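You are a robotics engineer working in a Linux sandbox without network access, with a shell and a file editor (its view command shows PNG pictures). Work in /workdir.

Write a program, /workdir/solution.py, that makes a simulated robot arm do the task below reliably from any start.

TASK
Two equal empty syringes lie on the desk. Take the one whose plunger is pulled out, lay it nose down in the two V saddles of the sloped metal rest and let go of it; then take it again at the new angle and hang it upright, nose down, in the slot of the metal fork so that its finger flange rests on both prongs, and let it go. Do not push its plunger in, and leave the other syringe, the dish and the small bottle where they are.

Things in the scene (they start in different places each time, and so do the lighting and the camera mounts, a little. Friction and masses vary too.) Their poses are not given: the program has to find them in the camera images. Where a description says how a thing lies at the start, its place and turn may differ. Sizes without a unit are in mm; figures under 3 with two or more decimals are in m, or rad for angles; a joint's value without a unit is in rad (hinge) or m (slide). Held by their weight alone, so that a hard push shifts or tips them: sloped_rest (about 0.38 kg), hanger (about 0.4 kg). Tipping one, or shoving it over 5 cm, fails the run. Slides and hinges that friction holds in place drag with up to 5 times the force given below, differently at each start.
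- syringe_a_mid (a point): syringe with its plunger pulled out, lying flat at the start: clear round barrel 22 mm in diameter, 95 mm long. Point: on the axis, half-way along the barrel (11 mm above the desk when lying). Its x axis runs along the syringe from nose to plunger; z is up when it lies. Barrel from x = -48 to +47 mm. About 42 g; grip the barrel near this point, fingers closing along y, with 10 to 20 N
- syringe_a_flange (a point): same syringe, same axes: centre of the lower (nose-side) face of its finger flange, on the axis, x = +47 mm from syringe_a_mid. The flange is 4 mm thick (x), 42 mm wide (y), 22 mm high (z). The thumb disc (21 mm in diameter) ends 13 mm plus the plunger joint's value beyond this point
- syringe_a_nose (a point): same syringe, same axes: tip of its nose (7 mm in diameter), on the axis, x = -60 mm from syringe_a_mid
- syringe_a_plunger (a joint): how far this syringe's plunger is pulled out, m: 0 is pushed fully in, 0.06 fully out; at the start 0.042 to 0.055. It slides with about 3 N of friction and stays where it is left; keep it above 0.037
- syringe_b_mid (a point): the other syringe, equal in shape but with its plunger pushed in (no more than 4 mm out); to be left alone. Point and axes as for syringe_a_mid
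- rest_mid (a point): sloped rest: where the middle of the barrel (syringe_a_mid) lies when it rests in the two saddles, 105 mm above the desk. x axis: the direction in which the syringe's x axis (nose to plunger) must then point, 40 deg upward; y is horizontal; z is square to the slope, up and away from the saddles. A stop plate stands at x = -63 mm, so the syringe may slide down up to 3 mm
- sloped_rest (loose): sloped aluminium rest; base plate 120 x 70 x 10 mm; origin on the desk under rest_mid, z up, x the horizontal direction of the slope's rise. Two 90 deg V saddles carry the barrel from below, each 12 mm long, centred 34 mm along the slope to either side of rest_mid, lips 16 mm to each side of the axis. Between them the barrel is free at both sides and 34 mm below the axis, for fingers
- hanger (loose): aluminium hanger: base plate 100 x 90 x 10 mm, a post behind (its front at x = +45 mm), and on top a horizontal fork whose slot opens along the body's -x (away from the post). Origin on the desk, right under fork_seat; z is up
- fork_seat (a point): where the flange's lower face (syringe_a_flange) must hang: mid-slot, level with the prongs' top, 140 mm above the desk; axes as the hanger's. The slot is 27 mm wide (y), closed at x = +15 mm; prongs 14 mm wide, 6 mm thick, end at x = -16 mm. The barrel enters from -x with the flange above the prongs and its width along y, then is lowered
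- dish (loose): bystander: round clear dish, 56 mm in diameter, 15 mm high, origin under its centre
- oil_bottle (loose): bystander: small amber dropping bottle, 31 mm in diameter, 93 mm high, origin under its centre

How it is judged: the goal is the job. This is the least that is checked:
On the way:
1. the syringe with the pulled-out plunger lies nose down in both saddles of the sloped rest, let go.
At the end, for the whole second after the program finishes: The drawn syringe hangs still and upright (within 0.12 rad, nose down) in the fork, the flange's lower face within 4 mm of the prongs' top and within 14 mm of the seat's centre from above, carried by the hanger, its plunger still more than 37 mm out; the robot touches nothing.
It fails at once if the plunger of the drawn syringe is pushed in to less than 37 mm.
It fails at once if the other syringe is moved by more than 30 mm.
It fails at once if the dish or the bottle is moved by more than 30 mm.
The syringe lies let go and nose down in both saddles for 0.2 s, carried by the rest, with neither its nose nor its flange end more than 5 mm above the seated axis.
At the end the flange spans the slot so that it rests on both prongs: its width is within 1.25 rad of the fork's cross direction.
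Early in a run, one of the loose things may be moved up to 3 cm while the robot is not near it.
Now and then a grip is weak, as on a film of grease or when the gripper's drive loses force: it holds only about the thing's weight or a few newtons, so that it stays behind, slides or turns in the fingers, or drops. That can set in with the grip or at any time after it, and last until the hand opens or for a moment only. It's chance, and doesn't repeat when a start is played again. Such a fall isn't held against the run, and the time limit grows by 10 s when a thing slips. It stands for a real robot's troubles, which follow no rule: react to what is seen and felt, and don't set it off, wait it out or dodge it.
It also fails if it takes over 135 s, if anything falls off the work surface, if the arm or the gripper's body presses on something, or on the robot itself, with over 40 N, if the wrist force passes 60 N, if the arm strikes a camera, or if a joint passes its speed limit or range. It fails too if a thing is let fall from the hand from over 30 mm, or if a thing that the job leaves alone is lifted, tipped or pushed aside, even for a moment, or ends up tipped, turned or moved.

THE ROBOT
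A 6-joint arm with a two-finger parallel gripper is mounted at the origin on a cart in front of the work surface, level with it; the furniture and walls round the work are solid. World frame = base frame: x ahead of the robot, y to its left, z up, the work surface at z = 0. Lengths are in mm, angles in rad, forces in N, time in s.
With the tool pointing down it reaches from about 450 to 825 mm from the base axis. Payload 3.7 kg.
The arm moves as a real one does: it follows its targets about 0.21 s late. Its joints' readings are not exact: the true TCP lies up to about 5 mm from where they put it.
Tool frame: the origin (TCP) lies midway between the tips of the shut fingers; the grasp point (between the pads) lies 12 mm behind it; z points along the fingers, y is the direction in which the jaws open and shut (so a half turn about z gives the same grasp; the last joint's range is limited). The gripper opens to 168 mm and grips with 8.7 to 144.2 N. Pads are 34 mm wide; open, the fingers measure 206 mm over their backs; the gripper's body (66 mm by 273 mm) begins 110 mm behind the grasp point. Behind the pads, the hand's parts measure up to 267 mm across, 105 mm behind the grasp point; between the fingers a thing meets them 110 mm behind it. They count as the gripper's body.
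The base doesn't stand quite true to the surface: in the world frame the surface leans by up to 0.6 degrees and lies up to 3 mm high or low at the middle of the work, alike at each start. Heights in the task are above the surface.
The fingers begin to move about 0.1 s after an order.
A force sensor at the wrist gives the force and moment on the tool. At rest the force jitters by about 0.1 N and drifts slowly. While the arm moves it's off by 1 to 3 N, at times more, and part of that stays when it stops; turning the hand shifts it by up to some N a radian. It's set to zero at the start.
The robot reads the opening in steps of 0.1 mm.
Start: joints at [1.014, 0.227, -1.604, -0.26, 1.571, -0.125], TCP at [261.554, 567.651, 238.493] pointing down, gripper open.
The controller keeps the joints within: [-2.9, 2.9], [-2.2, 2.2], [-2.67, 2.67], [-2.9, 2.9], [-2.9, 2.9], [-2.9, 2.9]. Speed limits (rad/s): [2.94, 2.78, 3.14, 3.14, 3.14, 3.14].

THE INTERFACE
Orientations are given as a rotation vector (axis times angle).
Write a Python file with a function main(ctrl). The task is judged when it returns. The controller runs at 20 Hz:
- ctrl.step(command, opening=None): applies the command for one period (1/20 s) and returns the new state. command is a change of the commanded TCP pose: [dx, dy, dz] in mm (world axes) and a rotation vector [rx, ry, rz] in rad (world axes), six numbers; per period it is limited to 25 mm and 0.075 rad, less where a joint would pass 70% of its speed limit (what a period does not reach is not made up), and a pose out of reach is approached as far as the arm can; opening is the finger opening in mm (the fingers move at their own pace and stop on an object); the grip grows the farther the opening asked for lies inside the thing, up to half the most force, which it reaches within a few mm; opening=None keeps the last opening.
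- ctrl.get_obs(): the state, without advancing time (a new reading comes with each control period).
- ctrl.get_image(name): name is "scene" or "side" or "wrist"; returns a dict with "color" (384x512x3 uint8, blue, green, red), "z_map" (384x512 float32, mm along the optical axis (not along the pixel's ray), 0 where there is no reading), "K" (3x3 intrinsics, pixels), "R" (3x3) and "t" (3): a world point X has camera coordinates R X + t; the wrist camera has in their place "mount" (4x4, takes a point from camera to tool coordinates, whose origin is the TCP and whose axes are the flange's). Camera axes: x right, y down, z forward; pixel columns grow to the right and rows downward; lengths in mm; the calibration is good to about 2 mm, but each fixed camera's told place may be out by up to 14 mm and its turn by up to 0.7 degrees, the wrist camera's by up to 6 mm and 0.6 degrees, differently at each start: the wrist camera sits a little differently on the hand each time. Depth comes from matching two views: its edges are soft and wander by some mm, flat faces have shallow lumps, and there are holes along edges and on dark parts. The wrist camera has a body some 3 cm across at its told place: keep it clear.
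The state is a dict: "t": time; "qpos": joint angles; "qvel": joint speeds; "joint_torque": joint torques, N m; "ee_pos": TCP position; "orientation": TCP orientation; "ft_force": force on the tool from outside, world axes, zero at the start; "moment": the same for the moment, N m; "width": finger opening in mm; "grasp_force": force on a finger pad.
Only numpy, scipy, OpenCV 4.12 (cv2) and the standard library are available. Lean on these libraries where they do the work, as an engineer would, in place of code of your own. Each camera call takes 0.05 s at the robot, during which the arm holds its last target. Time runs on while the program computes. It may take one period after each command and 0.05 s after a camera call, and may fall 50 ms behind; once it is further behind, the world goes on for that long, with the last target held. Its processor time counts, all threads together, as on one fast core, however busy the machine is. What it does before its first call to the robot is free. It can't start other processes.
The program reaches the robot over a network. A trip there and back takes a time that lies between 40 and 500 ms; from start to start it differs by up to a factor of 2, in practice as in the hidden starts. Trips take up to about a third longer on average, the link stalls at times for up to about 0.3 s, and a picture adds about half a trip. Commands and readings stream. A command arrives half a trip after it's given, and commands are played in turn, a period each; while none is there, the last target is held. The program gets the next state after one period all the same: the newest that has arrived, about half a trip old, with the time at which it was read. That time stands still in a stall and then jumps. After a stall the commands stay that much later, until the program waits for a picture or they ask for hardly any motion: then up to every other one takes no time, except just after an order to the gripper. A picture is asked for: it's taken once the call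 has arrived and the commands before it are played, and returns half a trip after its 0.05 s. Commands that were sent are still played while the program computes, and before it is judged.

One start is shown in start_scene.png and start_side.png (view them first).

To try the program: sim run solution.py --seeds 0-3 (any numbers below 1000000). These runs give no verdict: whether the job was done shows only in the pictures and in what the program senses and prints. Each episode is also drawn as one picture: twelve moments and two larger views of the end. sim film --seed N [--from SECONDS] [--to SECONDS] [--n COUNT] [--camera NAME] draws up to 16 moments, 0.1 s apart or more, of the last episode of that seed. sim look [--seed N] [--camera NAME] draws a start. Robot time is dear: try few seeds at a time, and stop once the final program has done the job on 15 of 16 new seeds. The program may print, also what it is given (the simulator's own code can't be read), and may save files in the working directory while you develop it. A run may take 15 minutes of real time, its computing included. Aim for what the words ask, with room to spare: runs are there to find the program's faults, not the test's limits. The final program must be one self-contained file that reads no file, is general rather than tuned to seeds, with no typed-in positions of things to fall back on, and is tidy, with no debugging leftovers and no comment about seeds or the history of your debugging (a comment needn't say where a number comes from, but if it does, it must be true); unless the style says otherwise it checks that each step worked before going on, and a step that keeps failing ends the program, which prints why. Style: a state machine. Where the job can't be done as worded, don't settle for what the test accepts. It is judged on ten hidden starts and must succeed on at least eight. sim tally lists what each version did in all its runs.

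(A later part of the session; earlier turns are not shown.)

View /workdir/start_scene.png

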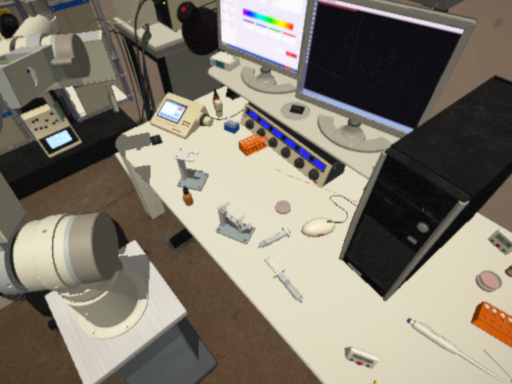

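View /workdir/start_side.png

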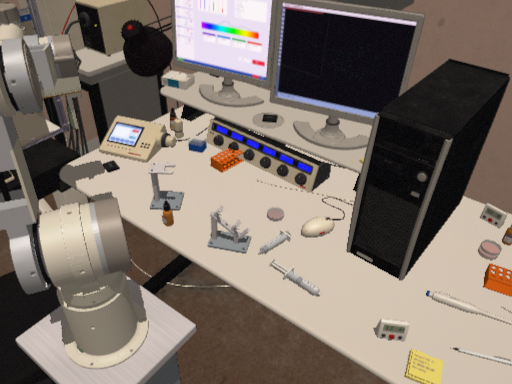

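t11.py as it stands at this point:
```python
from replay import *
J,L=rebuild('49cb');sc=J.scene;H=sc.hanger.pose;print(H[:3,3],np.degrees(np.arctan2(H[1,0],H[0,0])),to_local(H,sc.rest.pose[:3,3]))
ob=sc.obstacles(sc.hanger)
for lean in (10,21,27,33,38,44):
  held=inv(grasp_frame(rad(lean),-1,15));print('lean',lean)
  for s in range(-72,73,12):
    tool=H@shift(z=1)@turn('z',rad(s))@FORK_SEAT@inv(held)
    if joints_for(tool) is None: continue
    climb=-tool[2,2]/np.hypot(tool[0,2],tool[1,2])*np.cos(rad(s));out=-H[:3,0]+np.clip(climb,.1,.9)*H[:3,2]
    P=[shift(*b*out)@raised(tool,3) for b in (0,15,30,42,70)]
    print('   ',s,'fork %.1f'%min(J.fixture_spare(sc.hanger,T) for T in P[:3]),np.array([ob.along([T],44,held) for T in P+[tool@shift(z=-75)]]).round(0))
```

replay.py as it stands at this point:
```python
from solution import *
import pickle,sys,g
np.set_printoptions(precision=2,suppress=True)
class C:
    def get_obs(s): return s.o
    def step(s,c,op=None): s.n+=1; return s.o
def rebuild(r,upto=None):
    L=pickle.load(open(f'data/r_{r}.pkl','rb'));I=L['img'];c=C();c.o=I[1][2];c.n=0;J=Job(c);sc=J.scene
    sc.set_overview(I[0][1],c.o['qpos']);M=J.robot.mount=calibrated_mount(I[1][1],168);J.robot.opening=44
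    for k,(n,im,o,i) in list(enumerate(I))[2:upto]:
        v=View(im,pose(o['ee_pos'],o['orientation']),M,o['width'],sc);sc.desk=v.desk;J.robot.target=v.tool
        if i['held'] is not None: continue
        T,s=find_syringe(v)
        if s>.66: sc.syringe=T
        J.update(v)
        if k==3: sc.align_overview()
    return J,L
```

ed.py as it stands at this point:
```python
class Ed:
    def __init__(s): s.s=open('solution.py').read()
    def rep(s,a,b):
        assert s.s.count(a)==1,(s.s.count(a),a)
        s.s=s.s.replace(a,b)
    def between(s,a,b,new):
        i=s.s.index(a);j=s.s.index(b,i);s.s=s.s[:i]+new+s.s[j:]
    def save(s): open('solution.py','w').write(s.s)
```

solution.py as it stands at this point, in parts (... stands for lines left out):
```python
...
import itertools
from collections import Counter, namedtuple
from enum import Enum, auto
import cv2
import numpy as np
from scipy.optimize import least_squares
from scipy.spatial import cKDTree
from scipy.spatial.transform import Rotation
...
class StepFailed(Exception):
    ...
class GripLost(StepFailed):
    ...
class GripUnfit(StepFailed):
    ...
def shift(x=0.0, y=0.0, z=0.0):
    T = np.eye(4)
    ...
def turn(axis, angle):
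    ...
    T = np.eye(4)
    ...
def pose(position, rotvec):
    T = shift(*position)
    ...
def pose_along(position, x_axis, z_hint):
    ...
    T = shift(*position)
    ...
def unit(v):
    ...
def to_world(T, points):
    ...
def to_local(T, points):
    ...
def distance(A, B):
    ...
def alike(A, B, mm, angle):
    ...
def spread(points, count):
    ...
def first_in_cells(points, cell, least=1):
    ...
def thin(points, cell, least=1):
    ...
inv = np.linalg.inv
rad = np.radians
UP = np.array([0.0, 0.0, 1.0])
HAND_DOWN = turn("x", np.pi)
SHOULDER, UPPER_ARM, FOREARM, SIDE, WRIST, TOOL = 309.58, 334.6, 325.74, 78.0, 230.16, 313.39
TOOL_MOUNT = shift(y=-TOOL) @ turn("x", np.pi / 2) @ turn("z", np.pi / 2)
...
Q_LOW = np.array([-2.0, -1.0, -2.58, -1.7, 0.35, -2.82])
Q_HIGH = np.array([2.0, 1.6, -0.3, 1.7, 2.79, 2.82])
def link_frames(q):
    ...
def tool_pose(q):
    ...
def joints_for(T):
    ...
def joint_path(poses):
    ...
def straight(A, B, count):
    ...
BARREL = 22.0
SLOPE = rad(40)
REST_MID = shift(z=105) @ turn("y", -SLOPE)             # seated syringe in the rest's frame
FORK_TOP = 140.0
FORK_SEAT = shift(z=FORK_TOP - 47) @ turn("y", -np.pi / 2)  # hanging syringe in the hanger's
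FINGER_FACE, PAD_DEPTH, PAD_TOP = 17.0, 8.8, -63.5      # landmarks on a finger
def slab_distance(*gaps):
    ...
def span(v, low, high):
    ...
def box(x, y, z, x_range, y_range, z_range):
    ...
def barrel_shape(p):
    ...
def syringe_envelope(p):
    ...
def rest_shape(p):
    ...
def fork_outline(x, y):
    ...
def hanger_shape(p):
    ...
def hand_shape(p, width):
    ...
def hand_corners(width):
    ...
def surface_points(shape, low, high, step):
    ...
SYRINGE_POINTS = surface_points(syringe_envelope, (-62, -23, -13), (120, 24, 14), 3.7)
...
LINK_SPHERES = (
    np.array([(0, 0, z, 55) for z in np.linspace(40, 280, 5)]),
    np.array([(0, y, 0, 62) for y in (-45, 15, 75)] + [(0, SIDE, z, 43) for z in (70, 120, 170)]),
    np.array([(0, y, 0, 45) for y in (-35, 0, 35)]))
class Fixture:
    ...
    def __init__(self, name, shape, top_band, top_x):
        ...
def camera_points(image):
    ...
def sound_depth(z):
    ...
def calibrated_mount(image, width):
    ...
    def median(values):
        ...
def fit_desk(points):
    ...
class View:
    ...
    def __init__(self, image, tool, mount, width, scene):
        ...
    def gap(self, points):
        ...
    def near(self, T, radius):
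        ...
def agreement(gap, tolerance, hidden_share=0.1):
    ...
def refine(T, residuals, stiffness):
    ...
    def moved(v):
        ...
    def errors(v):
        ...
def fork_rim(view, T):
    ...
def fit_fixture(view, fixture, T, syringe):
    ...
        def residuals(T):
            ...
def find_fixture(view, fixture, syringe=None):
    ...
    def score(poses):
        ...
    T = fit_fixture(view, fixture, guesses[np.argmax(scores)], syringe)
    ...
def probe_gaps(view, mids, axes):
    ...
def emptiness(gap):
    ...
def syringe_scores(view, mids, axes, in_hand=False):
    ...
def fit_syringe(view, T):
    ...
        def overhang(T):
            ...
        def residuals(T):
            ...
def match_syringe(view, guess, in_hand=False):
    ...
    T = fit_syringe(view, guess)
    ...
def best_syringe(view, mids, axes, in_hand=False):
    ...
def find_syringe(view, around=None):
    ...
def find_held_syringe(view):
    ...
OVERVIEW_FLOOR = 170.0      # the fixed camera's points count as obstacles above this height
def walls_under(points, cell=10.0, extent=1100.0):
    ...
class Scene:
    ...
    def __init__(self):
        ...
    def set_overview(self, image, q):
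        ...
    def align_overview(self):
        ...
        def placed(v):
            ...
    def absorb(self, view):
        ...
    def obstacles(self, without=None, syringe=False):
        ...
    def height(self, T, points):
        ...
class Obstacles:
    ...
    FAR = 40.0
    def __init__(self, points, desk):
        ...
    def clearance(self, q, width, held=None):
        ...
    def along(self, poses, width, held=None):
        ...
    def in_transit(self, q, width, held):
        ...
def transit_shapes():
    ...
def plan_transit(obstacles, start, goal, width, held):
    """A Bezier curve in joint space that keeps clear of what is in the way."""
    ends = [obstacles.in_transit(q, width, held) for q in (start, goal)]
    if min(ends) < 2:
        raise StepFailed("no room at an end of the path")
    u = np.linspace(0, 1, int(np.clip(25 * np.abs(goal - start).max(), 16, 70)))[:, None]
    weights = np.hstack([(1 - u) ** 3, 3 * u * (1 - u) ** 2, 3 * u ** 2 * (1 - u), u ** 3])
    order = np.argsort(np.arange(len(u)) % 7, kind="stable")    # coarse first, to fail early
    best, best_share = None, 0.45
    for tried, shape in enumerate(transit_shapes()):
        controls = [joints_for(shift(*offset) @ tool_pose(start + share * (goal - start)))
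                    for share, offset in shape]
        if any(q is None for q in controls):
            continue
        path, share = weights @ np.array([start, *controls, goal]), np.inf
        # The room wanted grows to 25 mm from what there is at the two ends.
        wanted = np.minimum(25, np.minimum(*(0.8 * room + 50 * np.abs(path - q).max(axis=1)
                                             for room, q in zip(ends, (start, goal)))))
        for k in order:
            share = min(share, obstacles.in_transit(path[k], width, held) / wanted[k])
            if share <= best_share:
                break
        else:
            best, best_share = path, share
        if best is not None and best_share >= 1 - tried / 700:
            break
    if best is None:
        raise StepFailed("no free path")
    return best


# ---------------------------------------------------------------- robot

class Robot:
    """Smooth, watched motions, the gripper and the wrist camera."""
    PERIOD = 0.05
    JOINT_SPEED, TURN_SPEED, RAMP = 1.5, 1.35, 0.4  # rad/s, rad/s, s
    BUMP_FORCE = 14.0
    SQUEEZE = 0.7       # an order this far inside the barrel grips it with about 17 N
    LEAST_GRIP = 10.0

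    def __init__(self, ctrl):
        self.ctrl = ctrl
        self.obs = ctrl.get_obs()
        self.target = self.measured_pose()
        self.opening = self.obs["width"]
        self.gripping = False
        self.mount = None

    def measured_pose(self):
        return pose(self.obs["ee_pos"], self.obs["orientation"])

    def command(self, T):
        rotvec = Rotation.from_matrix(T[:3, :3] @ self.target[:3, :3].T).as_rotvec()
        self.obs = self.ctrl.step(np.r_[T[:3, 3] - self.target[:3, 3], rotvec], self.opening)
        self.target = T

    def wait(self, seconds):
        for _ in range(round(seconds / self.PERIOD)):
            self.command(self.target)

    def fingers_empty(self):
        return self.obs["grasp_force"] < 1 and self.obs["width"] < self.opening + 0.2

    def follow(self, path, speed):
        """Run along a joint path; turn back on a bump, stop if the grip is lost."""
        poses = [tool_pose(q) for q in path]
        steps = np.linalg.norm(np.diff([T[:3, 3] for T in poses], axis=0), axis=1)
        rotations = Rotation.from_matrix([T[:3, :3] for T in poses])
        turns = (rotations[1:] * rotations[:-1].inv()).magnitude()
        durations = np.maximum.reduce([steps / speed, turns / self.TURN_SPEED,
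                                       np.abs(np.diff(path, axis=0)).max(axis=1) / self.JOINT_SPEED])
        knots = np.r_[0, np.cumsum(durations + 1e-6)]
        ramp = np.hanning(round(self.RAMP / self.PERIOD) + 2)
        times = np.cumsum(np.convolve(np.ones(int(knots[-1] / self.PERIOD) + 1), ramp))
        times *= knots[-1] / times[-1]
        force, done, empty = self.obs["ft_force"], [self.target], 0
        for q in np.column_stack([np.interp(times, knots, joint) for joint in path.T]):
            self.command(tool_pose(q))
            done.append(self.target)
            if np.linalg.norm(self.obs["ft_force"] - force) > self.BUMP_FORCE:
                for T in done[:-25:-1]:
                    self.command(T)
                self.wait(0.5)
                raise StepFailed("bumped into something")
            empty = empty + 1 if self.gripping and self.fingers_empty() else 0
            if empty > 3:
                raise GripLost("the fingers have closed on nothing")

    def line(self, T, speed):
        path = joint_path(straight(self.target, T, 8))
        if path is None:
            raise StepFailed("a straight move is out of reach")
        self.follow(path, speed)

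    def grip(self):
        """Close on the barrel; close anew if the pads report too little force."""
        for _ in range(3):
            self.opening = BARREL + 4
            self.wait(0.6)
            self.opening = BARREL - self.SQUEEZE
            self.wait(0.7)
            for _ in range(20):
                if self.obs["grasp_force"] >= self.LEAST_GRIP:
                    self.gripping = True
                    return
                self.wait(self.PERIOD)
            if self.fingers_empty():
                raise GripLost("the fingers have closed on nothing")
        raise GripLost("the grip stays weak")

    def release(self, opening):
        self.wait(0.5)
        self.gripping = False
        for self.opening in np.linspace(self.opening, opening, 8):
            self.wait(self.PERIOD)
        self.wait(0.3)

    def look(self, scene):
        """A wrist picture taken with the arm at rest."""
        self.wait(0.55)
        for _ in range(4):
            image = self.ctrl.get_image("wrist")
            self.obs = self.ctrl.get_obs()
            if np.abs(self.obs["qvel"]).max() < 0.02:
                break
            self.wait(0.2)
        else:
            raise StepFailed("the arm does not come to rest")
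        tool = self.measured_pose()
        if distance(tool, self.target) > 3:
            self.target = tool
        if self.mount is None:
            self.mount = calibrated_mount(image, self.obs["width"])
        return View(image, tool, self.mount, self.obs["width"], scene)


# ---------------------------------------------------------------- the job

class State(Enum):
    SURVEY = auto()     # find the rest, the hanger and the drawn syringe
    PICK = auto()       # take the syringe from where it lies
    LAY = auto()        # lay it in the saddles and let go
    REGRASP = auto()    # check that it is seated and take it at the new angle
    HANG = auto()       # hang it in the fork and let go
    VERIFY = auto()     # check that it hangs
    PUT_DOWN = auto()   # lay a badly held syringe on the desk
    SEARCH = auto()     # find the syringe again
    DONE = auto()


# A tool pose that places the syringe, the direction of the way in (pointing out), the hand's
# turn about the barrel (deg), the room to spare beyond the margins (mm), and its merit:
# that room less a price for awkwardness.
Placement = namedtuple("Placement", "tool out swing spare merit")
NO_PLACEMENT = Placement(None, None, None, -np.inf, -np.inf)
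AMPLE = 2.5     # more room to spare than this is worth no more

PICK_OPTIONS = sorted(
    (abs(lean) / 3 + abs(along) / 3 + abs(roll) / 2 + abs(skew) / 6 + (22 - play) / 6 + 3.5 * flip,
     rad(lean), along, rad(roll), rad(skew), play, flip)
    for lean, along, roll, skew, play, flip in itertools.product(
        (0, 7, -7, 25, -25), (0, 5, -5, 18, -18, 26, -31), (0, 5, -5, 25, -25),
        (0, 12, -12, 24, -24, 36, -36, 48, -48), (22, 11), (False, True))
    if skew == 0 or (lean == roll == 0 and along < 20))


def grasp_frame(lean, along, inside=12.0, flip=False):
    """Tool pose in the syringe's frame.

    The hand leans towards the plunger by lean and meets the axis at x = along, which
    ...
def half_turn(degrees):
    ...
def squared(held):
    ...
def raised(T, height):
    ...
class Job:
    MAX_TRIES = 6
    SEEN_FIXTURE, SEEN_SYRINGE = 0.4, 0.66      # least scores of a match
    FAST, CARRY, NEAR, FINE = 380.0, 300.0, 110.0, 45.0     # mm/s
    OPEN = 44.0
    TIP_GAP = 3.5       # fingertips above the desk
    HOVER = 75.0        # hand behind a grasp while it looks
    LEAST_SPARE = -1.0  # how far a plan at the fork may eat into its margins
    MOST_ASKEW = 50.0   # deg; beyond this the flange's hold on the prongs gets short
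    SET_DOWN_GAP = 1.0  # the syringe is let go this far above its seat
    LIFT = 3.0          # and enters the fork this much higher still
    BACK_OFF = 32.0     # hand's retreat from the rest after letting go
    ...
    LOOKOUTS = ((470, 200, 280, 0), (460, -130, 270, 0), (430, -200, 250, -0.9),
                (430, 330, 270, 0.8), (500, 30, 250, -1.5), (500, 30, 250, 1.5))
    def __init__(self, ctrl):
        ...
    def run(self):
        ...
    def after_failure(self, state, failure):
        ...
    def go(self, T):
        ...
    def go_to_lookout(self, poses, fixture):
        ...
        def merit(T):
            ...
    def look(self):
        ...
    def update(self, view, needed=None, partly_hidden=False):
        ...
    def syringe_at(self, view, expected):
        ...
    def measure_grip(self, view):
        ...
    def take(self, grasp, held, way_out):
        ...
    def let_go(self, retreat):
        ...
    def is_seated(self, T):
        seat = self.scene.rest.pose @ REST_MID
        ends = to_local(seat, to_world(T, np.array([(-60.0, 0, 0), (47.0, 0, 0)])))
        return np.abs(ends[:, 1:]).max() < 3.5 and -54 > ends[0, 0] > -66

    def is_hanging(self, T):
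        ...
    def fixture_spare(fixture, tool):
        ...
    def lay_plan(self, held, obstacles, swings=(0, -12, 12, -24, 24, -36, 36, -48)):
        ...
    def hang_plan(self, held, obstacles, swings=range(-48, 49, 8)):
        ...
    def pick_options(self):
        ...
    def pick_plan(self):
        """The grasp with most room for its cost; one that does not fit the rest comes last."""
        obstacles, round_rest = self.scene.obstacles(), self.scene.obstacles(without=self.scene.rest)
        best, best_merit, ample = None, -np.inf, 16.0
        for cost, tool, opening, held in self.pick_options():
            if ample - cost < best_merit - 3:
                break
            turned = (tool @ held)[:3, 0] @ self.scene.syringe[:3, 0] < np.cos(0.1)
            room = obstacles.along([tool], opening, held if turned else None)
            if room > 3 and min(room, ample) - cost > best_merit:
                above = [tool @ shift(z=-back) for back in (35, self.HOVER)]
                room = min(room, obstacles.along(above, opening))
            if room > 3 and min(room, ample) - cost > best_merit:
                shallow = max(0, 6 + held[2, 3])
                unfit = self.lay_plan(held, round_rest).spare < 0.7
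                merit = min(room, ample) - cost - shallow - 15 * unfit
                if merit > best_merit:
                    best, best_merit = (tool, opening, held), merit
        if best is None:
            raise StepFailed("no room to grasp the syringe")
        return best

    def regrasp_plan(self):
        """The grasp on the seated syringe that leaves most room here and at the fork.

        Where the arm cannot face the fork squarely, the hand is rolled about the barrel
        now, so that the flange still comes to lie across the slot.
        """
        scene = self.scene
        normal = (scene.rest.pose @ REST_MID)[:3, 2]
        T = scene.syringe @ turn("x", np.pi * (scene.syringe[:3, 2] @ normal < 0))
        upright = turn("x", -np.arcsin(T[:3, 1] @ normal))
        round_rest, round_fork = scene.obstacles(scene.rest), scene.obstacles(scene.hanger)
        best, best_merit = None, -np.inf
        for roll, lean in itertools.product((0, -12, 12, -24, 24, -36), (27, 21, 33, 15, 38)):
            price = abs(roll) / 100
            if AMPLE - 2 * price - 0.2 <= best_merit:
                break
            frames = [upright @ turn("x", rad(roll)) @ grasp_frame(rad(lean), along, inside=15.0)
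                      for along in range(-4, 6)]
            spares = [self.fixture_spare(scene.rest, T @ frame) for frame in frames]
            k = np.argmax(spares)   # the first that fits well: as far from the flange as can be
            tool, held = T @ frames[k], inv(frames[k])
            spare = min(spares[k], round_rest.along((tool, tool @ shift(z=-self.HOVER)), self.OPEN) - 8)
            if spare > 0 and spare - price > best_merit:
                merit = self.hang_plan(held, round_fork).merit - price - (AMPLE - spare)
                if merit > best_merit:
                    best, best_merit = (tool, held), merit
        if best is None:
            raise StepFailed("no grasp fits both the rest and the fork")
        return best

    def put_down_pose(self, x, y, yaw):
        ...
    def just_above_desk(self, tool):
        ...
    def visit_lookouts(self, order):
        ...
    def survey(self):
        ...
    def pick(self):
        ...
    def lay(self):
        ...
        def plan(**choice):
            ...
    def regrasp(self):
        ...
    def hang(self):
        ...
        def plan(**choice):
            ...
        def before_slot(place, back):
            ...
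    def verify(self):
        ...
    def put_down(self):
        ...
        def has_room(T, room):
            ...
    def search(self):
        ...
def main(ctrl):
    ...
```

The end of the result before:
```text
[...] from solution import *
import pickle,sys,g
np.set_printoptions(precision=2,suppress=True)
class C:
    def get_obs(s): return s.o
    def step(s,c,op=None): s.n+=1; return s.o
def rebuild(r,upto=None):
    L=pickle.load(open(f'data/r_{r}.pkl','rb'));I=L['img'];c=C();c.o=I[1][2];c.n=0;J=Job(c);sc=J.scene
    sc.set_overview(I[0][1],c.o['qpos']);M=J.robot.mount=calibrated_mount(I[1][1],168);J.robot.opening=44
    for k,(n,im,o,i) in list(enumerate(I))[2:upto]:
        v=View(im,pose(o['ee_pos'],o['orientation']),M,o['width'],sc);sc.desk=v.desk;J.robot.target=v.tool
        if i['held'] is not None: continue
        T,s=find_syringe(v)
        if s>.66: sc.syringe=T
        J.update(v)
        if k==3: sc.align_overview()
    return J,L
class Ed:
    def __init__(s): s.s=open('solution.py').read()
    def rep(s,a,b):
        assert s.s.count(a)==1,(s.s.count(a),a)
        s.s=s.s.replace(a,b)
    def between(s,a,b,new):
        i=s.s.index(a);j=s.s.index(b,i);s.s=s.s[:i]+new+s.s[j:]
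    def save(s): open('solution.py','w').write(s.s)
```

```bash
cd /workdir && export OPENBLAS_NUM_THREADS=1; python3 t11.py; cat t3.py mc.py; cat > t12.py <<'E'
from replay import *
J,L=rebuild('49cb');sc=J.scene
print(inv(sc.rest.pose@REST_MID)@sc.syringe)
T=sc.rest.pose@REST_MID@shift(-2)
for ins in (12,15,18):
  for lean in (21,27,30,33,36,38,42):
    print(ins,lean,np.array([J.fixture_spare(sc.rest,T@grasp_frame(rad(lean),a,ins)) for a in range(-6,6)]).round(1))
E
python3 t12.py
```

```text
[572.25 218.73   4.09] 135.85001150165817 [-132.57   91.84   -1.54]
lean 10
    -36 fork 2.5 [-32. -24. -11.  -5.  -6. -inf]
lean 21
    -60 fork 2.5 [-18. -11.  -9.  -5.  10.   1.]
    -48 fork 2.5 [-18. -14.  -7.   0.   0.  -0.]
    -36 fork 2.5 [-16. -15.  -6.  -2.   4.   7.]
    -24 fork 2.5 [-17. -15.  -5.   2.   2.  -4.]
    -12 fork 2.5 [-16. -12.  -7.   1. -inf -inf]
lean 27
    -60 fork 1.4 [-8. -5. -4.  1. 17.  9.]
    -48 fork 1.9 [-4. -4.  1.  9. 14. 10.]
    -36 fork 2.5 [-2. -2.  2.  4. 16. 14.]
    -24 fork 2.5 [-4. -4.  1.  8. 16. 10.]
    -12 fork 2.5 [-8. -3.  3. 10.  8. 11.]
    0 fork 2.5 [ -7.  -2. -inf -inf -inf -inf]
lean 33
    -60 fork -3.1 [ 1.  5.  7. 10. 24. 21.]
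    -48 fork -2.7 [ 9.  9. 12. 19. 27. 23.]
    -36 fork -1.7 [12. 12. 15. 19. 29. 26.]
    -24 fork -0.3 [ 9.  9. 15. 22. 30. 23.]
    -12 fork 1.6 [ 4.  9. 16. 24. 13. 24.]
    0 fork 2.5 [  5.   9.  13.   8. -inf -inf]
lean 38
    -60 fork -6.9 [11. 14. 17. 21. 31. 31.]
    -48 fork -6.6 [19. 19. 24. 29. 37. 33.]
    -36 fork -5.5 [22. 23. 28. 32. 39. 31.]
    -24 fork -3.9 [20. 21. 27. 35. 39. 33.]
    -12 fork -1.8 [14. 19. 28. 29. 18. 32.]
    0 fork 0.5 [10. 20. 21. 13. -1.  1.]
    12 fork -1.9 [  8.  18. -inf -inf -inf -inf]
lean 44
    -60 fork -10.7 [22. 27. 30. 34. 39. 39.]
    -48 fork -10.3 [31. 33. 38. 40. 40. 39.]
    -36 fork -10.2 [35. 36. 40. 40. 40. 36.]
    -24 fork -8.3 [32. 35. 40. 40. 40. 37.]
    -12 fork -5.8 [25. 31. 40. 39. 29. 40.]
    0 fork -3.1 [19. 30. 32. 22.  9. 14.]
    12 fork -5.9 [ 19.  29.  37.  33. -inf -inf]
import solution as S, pickle, time, numpy as np, sys
from solution import *
np.set_printoptions(precision=2,suppress=True)
class C:
    def get_obs(s): return s.o
    def step(s,c,op=None): s.n+=1; return s.o
V=True
def tm(n,f):
    t=time.process_time();r=f()
    if V:print('   %s %.0f ms'%(n,1e3*(time.process_time()-t)),end='')
    return r
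def pr(*a):
    if V:print(*a)
def load(s):
    log,shots=pickle.load(open(f'data/{s}.pkl','rb'));c=C();c.o=shots[1][2];c.n=0
    J=Job(c);sc=J.scene;sc.set_overview(shots[0][1],c.o['qpos']);M=calibrated_mount(shots[1][1],168);J.robot.opening=44;J.robot.mount=M
    for n,im,o in shots[2:]:
        v=View(im,pose(o['ee_pos'],o['orientation']),M,o['width'],sc);sc.desk=v.desk
        T,score=find_syringe(v)
        if score>.66:sc.syringe=T
        J.update(v);J.robot.target=v.tool
    def tower(P):
        P=P[(P[:,2]>170)&(P[:,2]<300)&(P[:,0]>520)&(P[:,0]<640)&(P[:,1]<-280)&(P[:,1]>-450)];return np.array([np.percentile(P[:,0],5),np.percentile(P[:,1],97)])
    a=tower(sc.overview);tm('align',sc.align_overview);pr(s,a,tower(sc.overview),tower(sc.clutter))
    return J,c
def dry(J,c,pick=True):
    sc=J.scene
    def go(T,f=None):
        tm('go',lambda:J.go_to_lookout(T,f) if isinstance(T,list) else J.go(T));pr(' %.1fs'%(c.n/20),joints_for(J.robot.target))
    if pick:
      g,op,h=tm('pick',J.pick_plan);J.info=(op,h[0,3],h[0,0]);pr(op,h[:3,3],(inv(g)@sc.syringe)[:3,0],len(sc.clutter),len(sc.overview))
      J.robot.opening=max(op,44);go(g@shift(z=-75));J.held=h;J.robot.target=raised(g,45);J.robot.opening=21.3
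    else: J.held=inv(grasp_frame(0,0,7.5));J.robot.opening=21.3
    tool,out,J.roll,sp,_=tm('lay',lambda:J.lay_plan(J.held,sc.obstacles(sc.rest)));pr(' spare',sp)
    if sp<0: raise GripUnfit('lay')
    go([tool @ shift(ahead, side, -back) for back in (85,60,120,35) for ahead in (-45,0) for side in (40, -45, 75, -75)],sc.rest);go(shift(*30*(sc.rest.pose@REST_MID)[:3,2])@tool)
    J.held=None;sc.syringe=sc.rest.pose@REST_MID@shift(-3)@turn('x',rad(J.roll));J.robot.target=tool@shift(z=-32);J.robot.opening=44
    g,h=tm('regrasp',J.regrasp_plan)
    pr(h[:3,3],np.degrees(np.arcsin(h[2,0])),squared(h)[1]);go(g@shift(z=-75));J.held=h;J.robot.target=raised(g,45);J.robot.opening=21.3
    tool,out,sw,sp,_=tm('hang',lambda:J.hang_plan(J.held,sc.obstacles(sc.hanger)));ask=np.degrees(np.arcsin((tool@h)[:3,1]@sc.hanger.pose[:3,0]));pr(' spare',sp,sw,joints_for(tool),'askew',ask)
    go([shift(*back * out + rise * UP) @ tool @ shift(y=side) for back, rise in ((70,3),(80, 10), (80, 45)) for side in (0,25,-25,45,-45,65,-65)],sc.hanger);go(shift(*42*out)@raised(tool,3))
    return sp,sw,ask
if __name__=='__main__':
  for s in [f's{i}' for i in range(3,11)]:
    try:dry(*load(s))
    except StepFailed as e: print('FAIL',e)
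from t3 import *
import t3,traceback
t3.V=False
J,c=load('s5');sc=J.scene;T0=J.robot.target.copy()
P=sc.clutter;static=P[(P[:,0]>690)|((P[:,0]>575)&(P[:,1]<-170))|(P[:,1]>440)]
bottle=np.array([(r*np.cos(a),r*np.sin(a),z) for r,z in((15.5,30),(15.5,55),(8,75),(7,93),(0,93)) for a in np.arange(0,6.3,.5)])
B=SYRINGE_POINTS[(SYRINGE_POINTS[:,0]<62)&(SYRINGE_POINTS[:,2]>0)][::3]
def rnd(rng,r,az,yaw,z=0):
    r=rng.uniform(*r);a=rad(rng.uniform(*az));return sc.desk@shift(r*np.cos(a),r*np.sin(a),z)@turn('z',a+rad(rng.uniform(*yaw)))
for k in range(int(sys.argv[1]),int(sys.argv[2])):
    rng=np.random.default_rng(k)
    while True:
        H=rnd(rng,(510,745),(23,43),(83,117));R=rnd(rng,(445,660),(-12,20),(85,122));A=rnd(rng,(460,640),(-42,-3),(0,360),11);Bp=rnd(rng,(460,640),(-42,-3),(0,360),11);O=rnd(rng,(410,580),(5,30),(0,1))
        sets=[to_world(H,sc.hanger.points[::9]),to_world(R,sc.rest.points[::9]),to_world(A,SYRINGE_POINTS[::5]),to_world(Bp,B),to_world(O,bottle),static[static[:,2]<100]]
        if all(cKDTree(a[:,:2]).query(b[:,:2])[0].min()>(25 if j<5 else 12) for (i,a),(j,b) in itertools.combinations(enumerate(sets),2)) and not ((sets[2][:,0]>570)&(sets[2][:,1]<-330)).any():break
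    sc.hanger.pose,sc.rest.pose,sc.syringe=H,R,A;sc.clutter=np.vstack([static,sets[3],sets[4]]);J.held=None;J.robot.target=T0;J.robot.opening=44;c.n=0;t=time.process_time()
    f=lambda T:'(%d,%d,%d)'%(T[0,3],T[1,3],np.degrees(np.arctan2(T[1,0],T[0,0])))
    try: r=dry(J,c);msg='ok spare %.1f swing %d askew %d'%r+' op %d x %d c %.1f'%J.info+' roll %d'%J.roll
    except StepFailed as e: msg='FAIL %s %s'%(e,[x.line[:40] for x in traceback.extract_tb(e.__traceback__) if x.name=='dry'])
    print(k,msg,'A',f(A),'R',f(R),'H',f(H),'O',f(O),'cpu %.1f move %.1f'%(time.process_time()-t,c.n/20),flush=True)
[[ 1.   -0.01 -0.   -1.5 ]
 [ 0.01  1.    0.07  0.57]
 [ 0.   -0.07  1.    0.08]
 [ 0.    0.    0.    1.  ]]
12 21 [-2.2 -1.6 -0.6  0.4  1.4  2.4  2.5  2.5  2.5  2.5  2.5  2.5]
12 27 [-2.5 -2.  -1.1 -0.1  0.9  1.9  2.5  2.5  2.5  2.5  2.5  2.5]
12 30 [-2.1 -1.2 -0.6  0.2  1.1  2.   2.5  2.5  2.5  2.5  2.5  2.5]
12 33 [-2.7 -1.8 -1.  -0.1  0.8  1.8  2.5  2.5  2.5  2.5  2.5  2. ]
12 36 [-2.9 -2.3 -1.3 -0.3  0.7  1.7  2.5  2.5  2.5  2.5  2.1  1.3]
12 38 [-2.3 -1.7 -1.  -0.1  0.8  1.8  2.5  2.5  2.5  2.4  1.6  0.8]
12 42 [-1.2 -0.6  0.1  0.8  1.5  2.4  2.5  2.5  1.9  1.2  0.4 -0.3]
15 21 [-3.4 -2.6 -1.6 -0.7  0.3  1.3  2.3  2.5  2.5  2.5  2.5  2.5]
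15 27 [-3.5 -3.  -2.4 -1.5 -0.5  0.5  1.5  2.5  2.5  2.5  2.5  2.5]
15 30 [-3.9 -3.1 -2.4 -1.6 -0.6  0.3  1.3  2.3  2.5  2.5  2.5  2.5]
15 33 [-3.9 -3.3 -2.8 -1.9 -0.9  0.1  1.1  2.1  2.5  2.5  2.5  2. ]
15 36 [-3.3 -2.5 -1.9 -1.3 -0.7  0.2  1.1  2.1  2.5  2.5  2.1  1.3]
15 38 [-3.7 -2.9 -2.1 -1.3 -0.5  0.3  1.2  2.1  2.5  2.4  1.6  0.8]
15 42 [-4.2 -3.6 -2.9 -2.2 -1.2 -0.2  0.8  1.8  1.9  1.2  0.4 -0.3]
18 21 [-3.5 -2.8 -2.1 -1.2 -0.3  0.7  1.7  2.5  2.5  2.5  2.5  2.5]
18 27 [-4.8 -4.1 -3.3 -2.4 -1.5 -0.6  0.3  1.3  2.3  2.5  2.5  2.5]
18 30 [-5.  -4.1 -3.2 -2.6 -2.1 -1.2 -0.2  0.8  1.8  2.5  2.5  2.5]
18 33 [-4.9 -4.4 -3.8 -3.2 -2.4 -1.5 -0.5  0.5  1.4  2.4  2.5  2. ]
18 36 [-5.3 -4.5 -3.7 -3.1 -2.4 -1.6 -0.7  0.2  1.2  2.2  2.1  1.3]
18 38 [-5.6 -5.  -4.2 -3.4 -2.7 -1.9 -1.   0.   1.   2.   1.6  0.8]
18 42 [-4.8 -4.1 -3.3 -2.7 -2.  -1.3 -0.7  0.2  1.1  1.2  0.4 -0.3]
```

```bash
cd /workdir && export OPENBLAS_NUM_THREADS=1; cp solution.py sol_c7ca.py; cat > e.py <<'E'
from ed import Ed
e=Ed()
e.between("        for roll, lean in itertools.product((0, -12, 12, -24, 24, -36), (27, 21, 33, 15, 38)):","        if best is None:\n            raise StepFailed(\"no grasp fits",'''        for price, roll, lean, inside, room in REGRASP_OPTIONS:
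            if min(room, AMPLE) - 2 * price - 0.2 <= best_merit:
                continue
            # The first place with that much room at the saddles is farthest from the flange.
            frames = (upright @ turn("x", roll) @ grasp_frame(lean, along, inside)
                      for along in np.arange(-4, 5.1, 0.5))
            frame = next((F for F in frames if self.fixture_spare(scene.rest, T @ F) >= room), None)
            if frame is None:
                continue
            tool, held = T @ frame, inv(frame)
            spare = min(room, round_rest.along((tool, tool @ shift(z=-self.HOVER)), self.OPEN) - 8)
            if spare > 0 and spare - price > best_merit:
                merit = self.hang_plan(held, round_fork).merit - price - (AMPLE - spare)
                if merit > best_merit:
                    best, best_merit = (tool, held), merit
''')
e.rep('''    if skew == 0 or (lean == roll == 0 and along < 20))
''','''    if skew == 0 or (lean == roll == 0 and along < 20))
# Grasps on the seated syringe: price, roll, lean, depth in the fingers, room at the saddles.
REGRASP_OPTIONS = [
    (abs(roll) / 100 + (15 - inside) / 10, rad(roll), rad(lean), inside, room)
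    for (inside, room), roll, lean in itertools.product(
        ((15, AMPLE), (13, 1.5), (13, 0.5)), (0, -12, 12, -24, 24, -36), (27, 21, 33, 15, 30, 36))]
''')
e.rep("min(room, AMPLE) - 2 * price","room - 2 * price")
e.rep("-54 > ends[0, 0] > -66","-54 > ends[0, 0] > -68")
e.save()
E
python3 e.py; cat > t13.py <<'E'
from replay import *
import time
J,L=rebuild('49cb');sc=J.scene
for s in (sc.syringe.copy(),sc.rest.pose@REST_MID@shift(-2),sc.rest.pose@REST_MID@shift(-3),sc.rest.pose@REST_MID):
  sc.syringe=s;t=time.process_time()
  try:
    g,h=J.regrasp_plan();p=J.hang_plan(h,sc.obstacles(sc.hanger));print(inv(h)[:3,3],np.degrees(np.arcsin(h[2,0])),squared(h)[1],J.fixture_spare(sc.rest,g),p[2:],time.process_time()-t)
  except StepFailed as e:print(e)
E
python3 t13.py
for i in 0 1 2 3; do python3 mc.py $((i*50)) $((i*50+50)) > mc$i.txt & done; wait; cat mc?.txt | grep FAIL; cat mc?.txt | grep -o 'cpu [0-9.]*' | sort -k2 -n | awk '{a[NR]=$2}END{print a[int(NR/2)],a[int(NR*.9)],a[NR]}'
```

```text
[ -8.08  -3.69 -10.26] -32.99999999999999 19.805250042121642 1.6081656396852324 (-24, np.float64(-0.2511916265562668), np.float64(-1.4545040041189852)) 2.243418057
[ -8.08  -0.   -10.9 ] -33.0 7.925780209916411e-08 1.5121370771654004 (-24, np.float64(-0.2511916265562668), np.float64(-2.444766502262177)) 2.3343344759999995
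[ -8.08  -0.   -10.9 ] -33.0 7.925780209916411e-08 0.6261338221829931 (-24, np.float64(-0.2511916265562668), np.float64(-2.444766502262177)) 2.1057013390000003
[-10.14  -2.19 -10.29] -36.0 12.000000080030873 1.6077348098378366 (-16, np.float64(0.07428496631100501), np.float64(-0.2857150296874513)) 2.0453184909999997
41 FAIL lay ["if sp<0: raise GripUnfit('lay')"] A (506,-129,-57) R (649,-107,96) H (644,313,135) O (506,226,24) cpu 3.4 move 1.2
107 FAIL no grasp fits both the rest and the fork ["g,h=tm('regrasp',J.regrasp_plan)"] A (418,-245,35) R (617,161,122) H (620,319,131) O (408,161,22) cpu 1.9 move 3.8
112 FAIL lay ["if sp<0: raise GripUnfit('lay')"] A (517,-320,80) R (442,-74,93) H (412,344,150) O (521,241,25) cpu 1.0 move 2.0
132 FAIL lay ["if sp<0: raise GripUnfit('lay')"] A (585,-165,-164) R (549,175,126) H (466,428,126) O (434,215,27) cpu 1.4 move 2.6
184 FAIL no grasp fits both the rest and the fork ["g,h=tm('regrasp',J.regrasp_plan)"] A (463,-114,99) R (640,151,109) H (563,267,112) O (431,99,13) cpu 2.5 move 3.8
0.8 2.0 6.5
```

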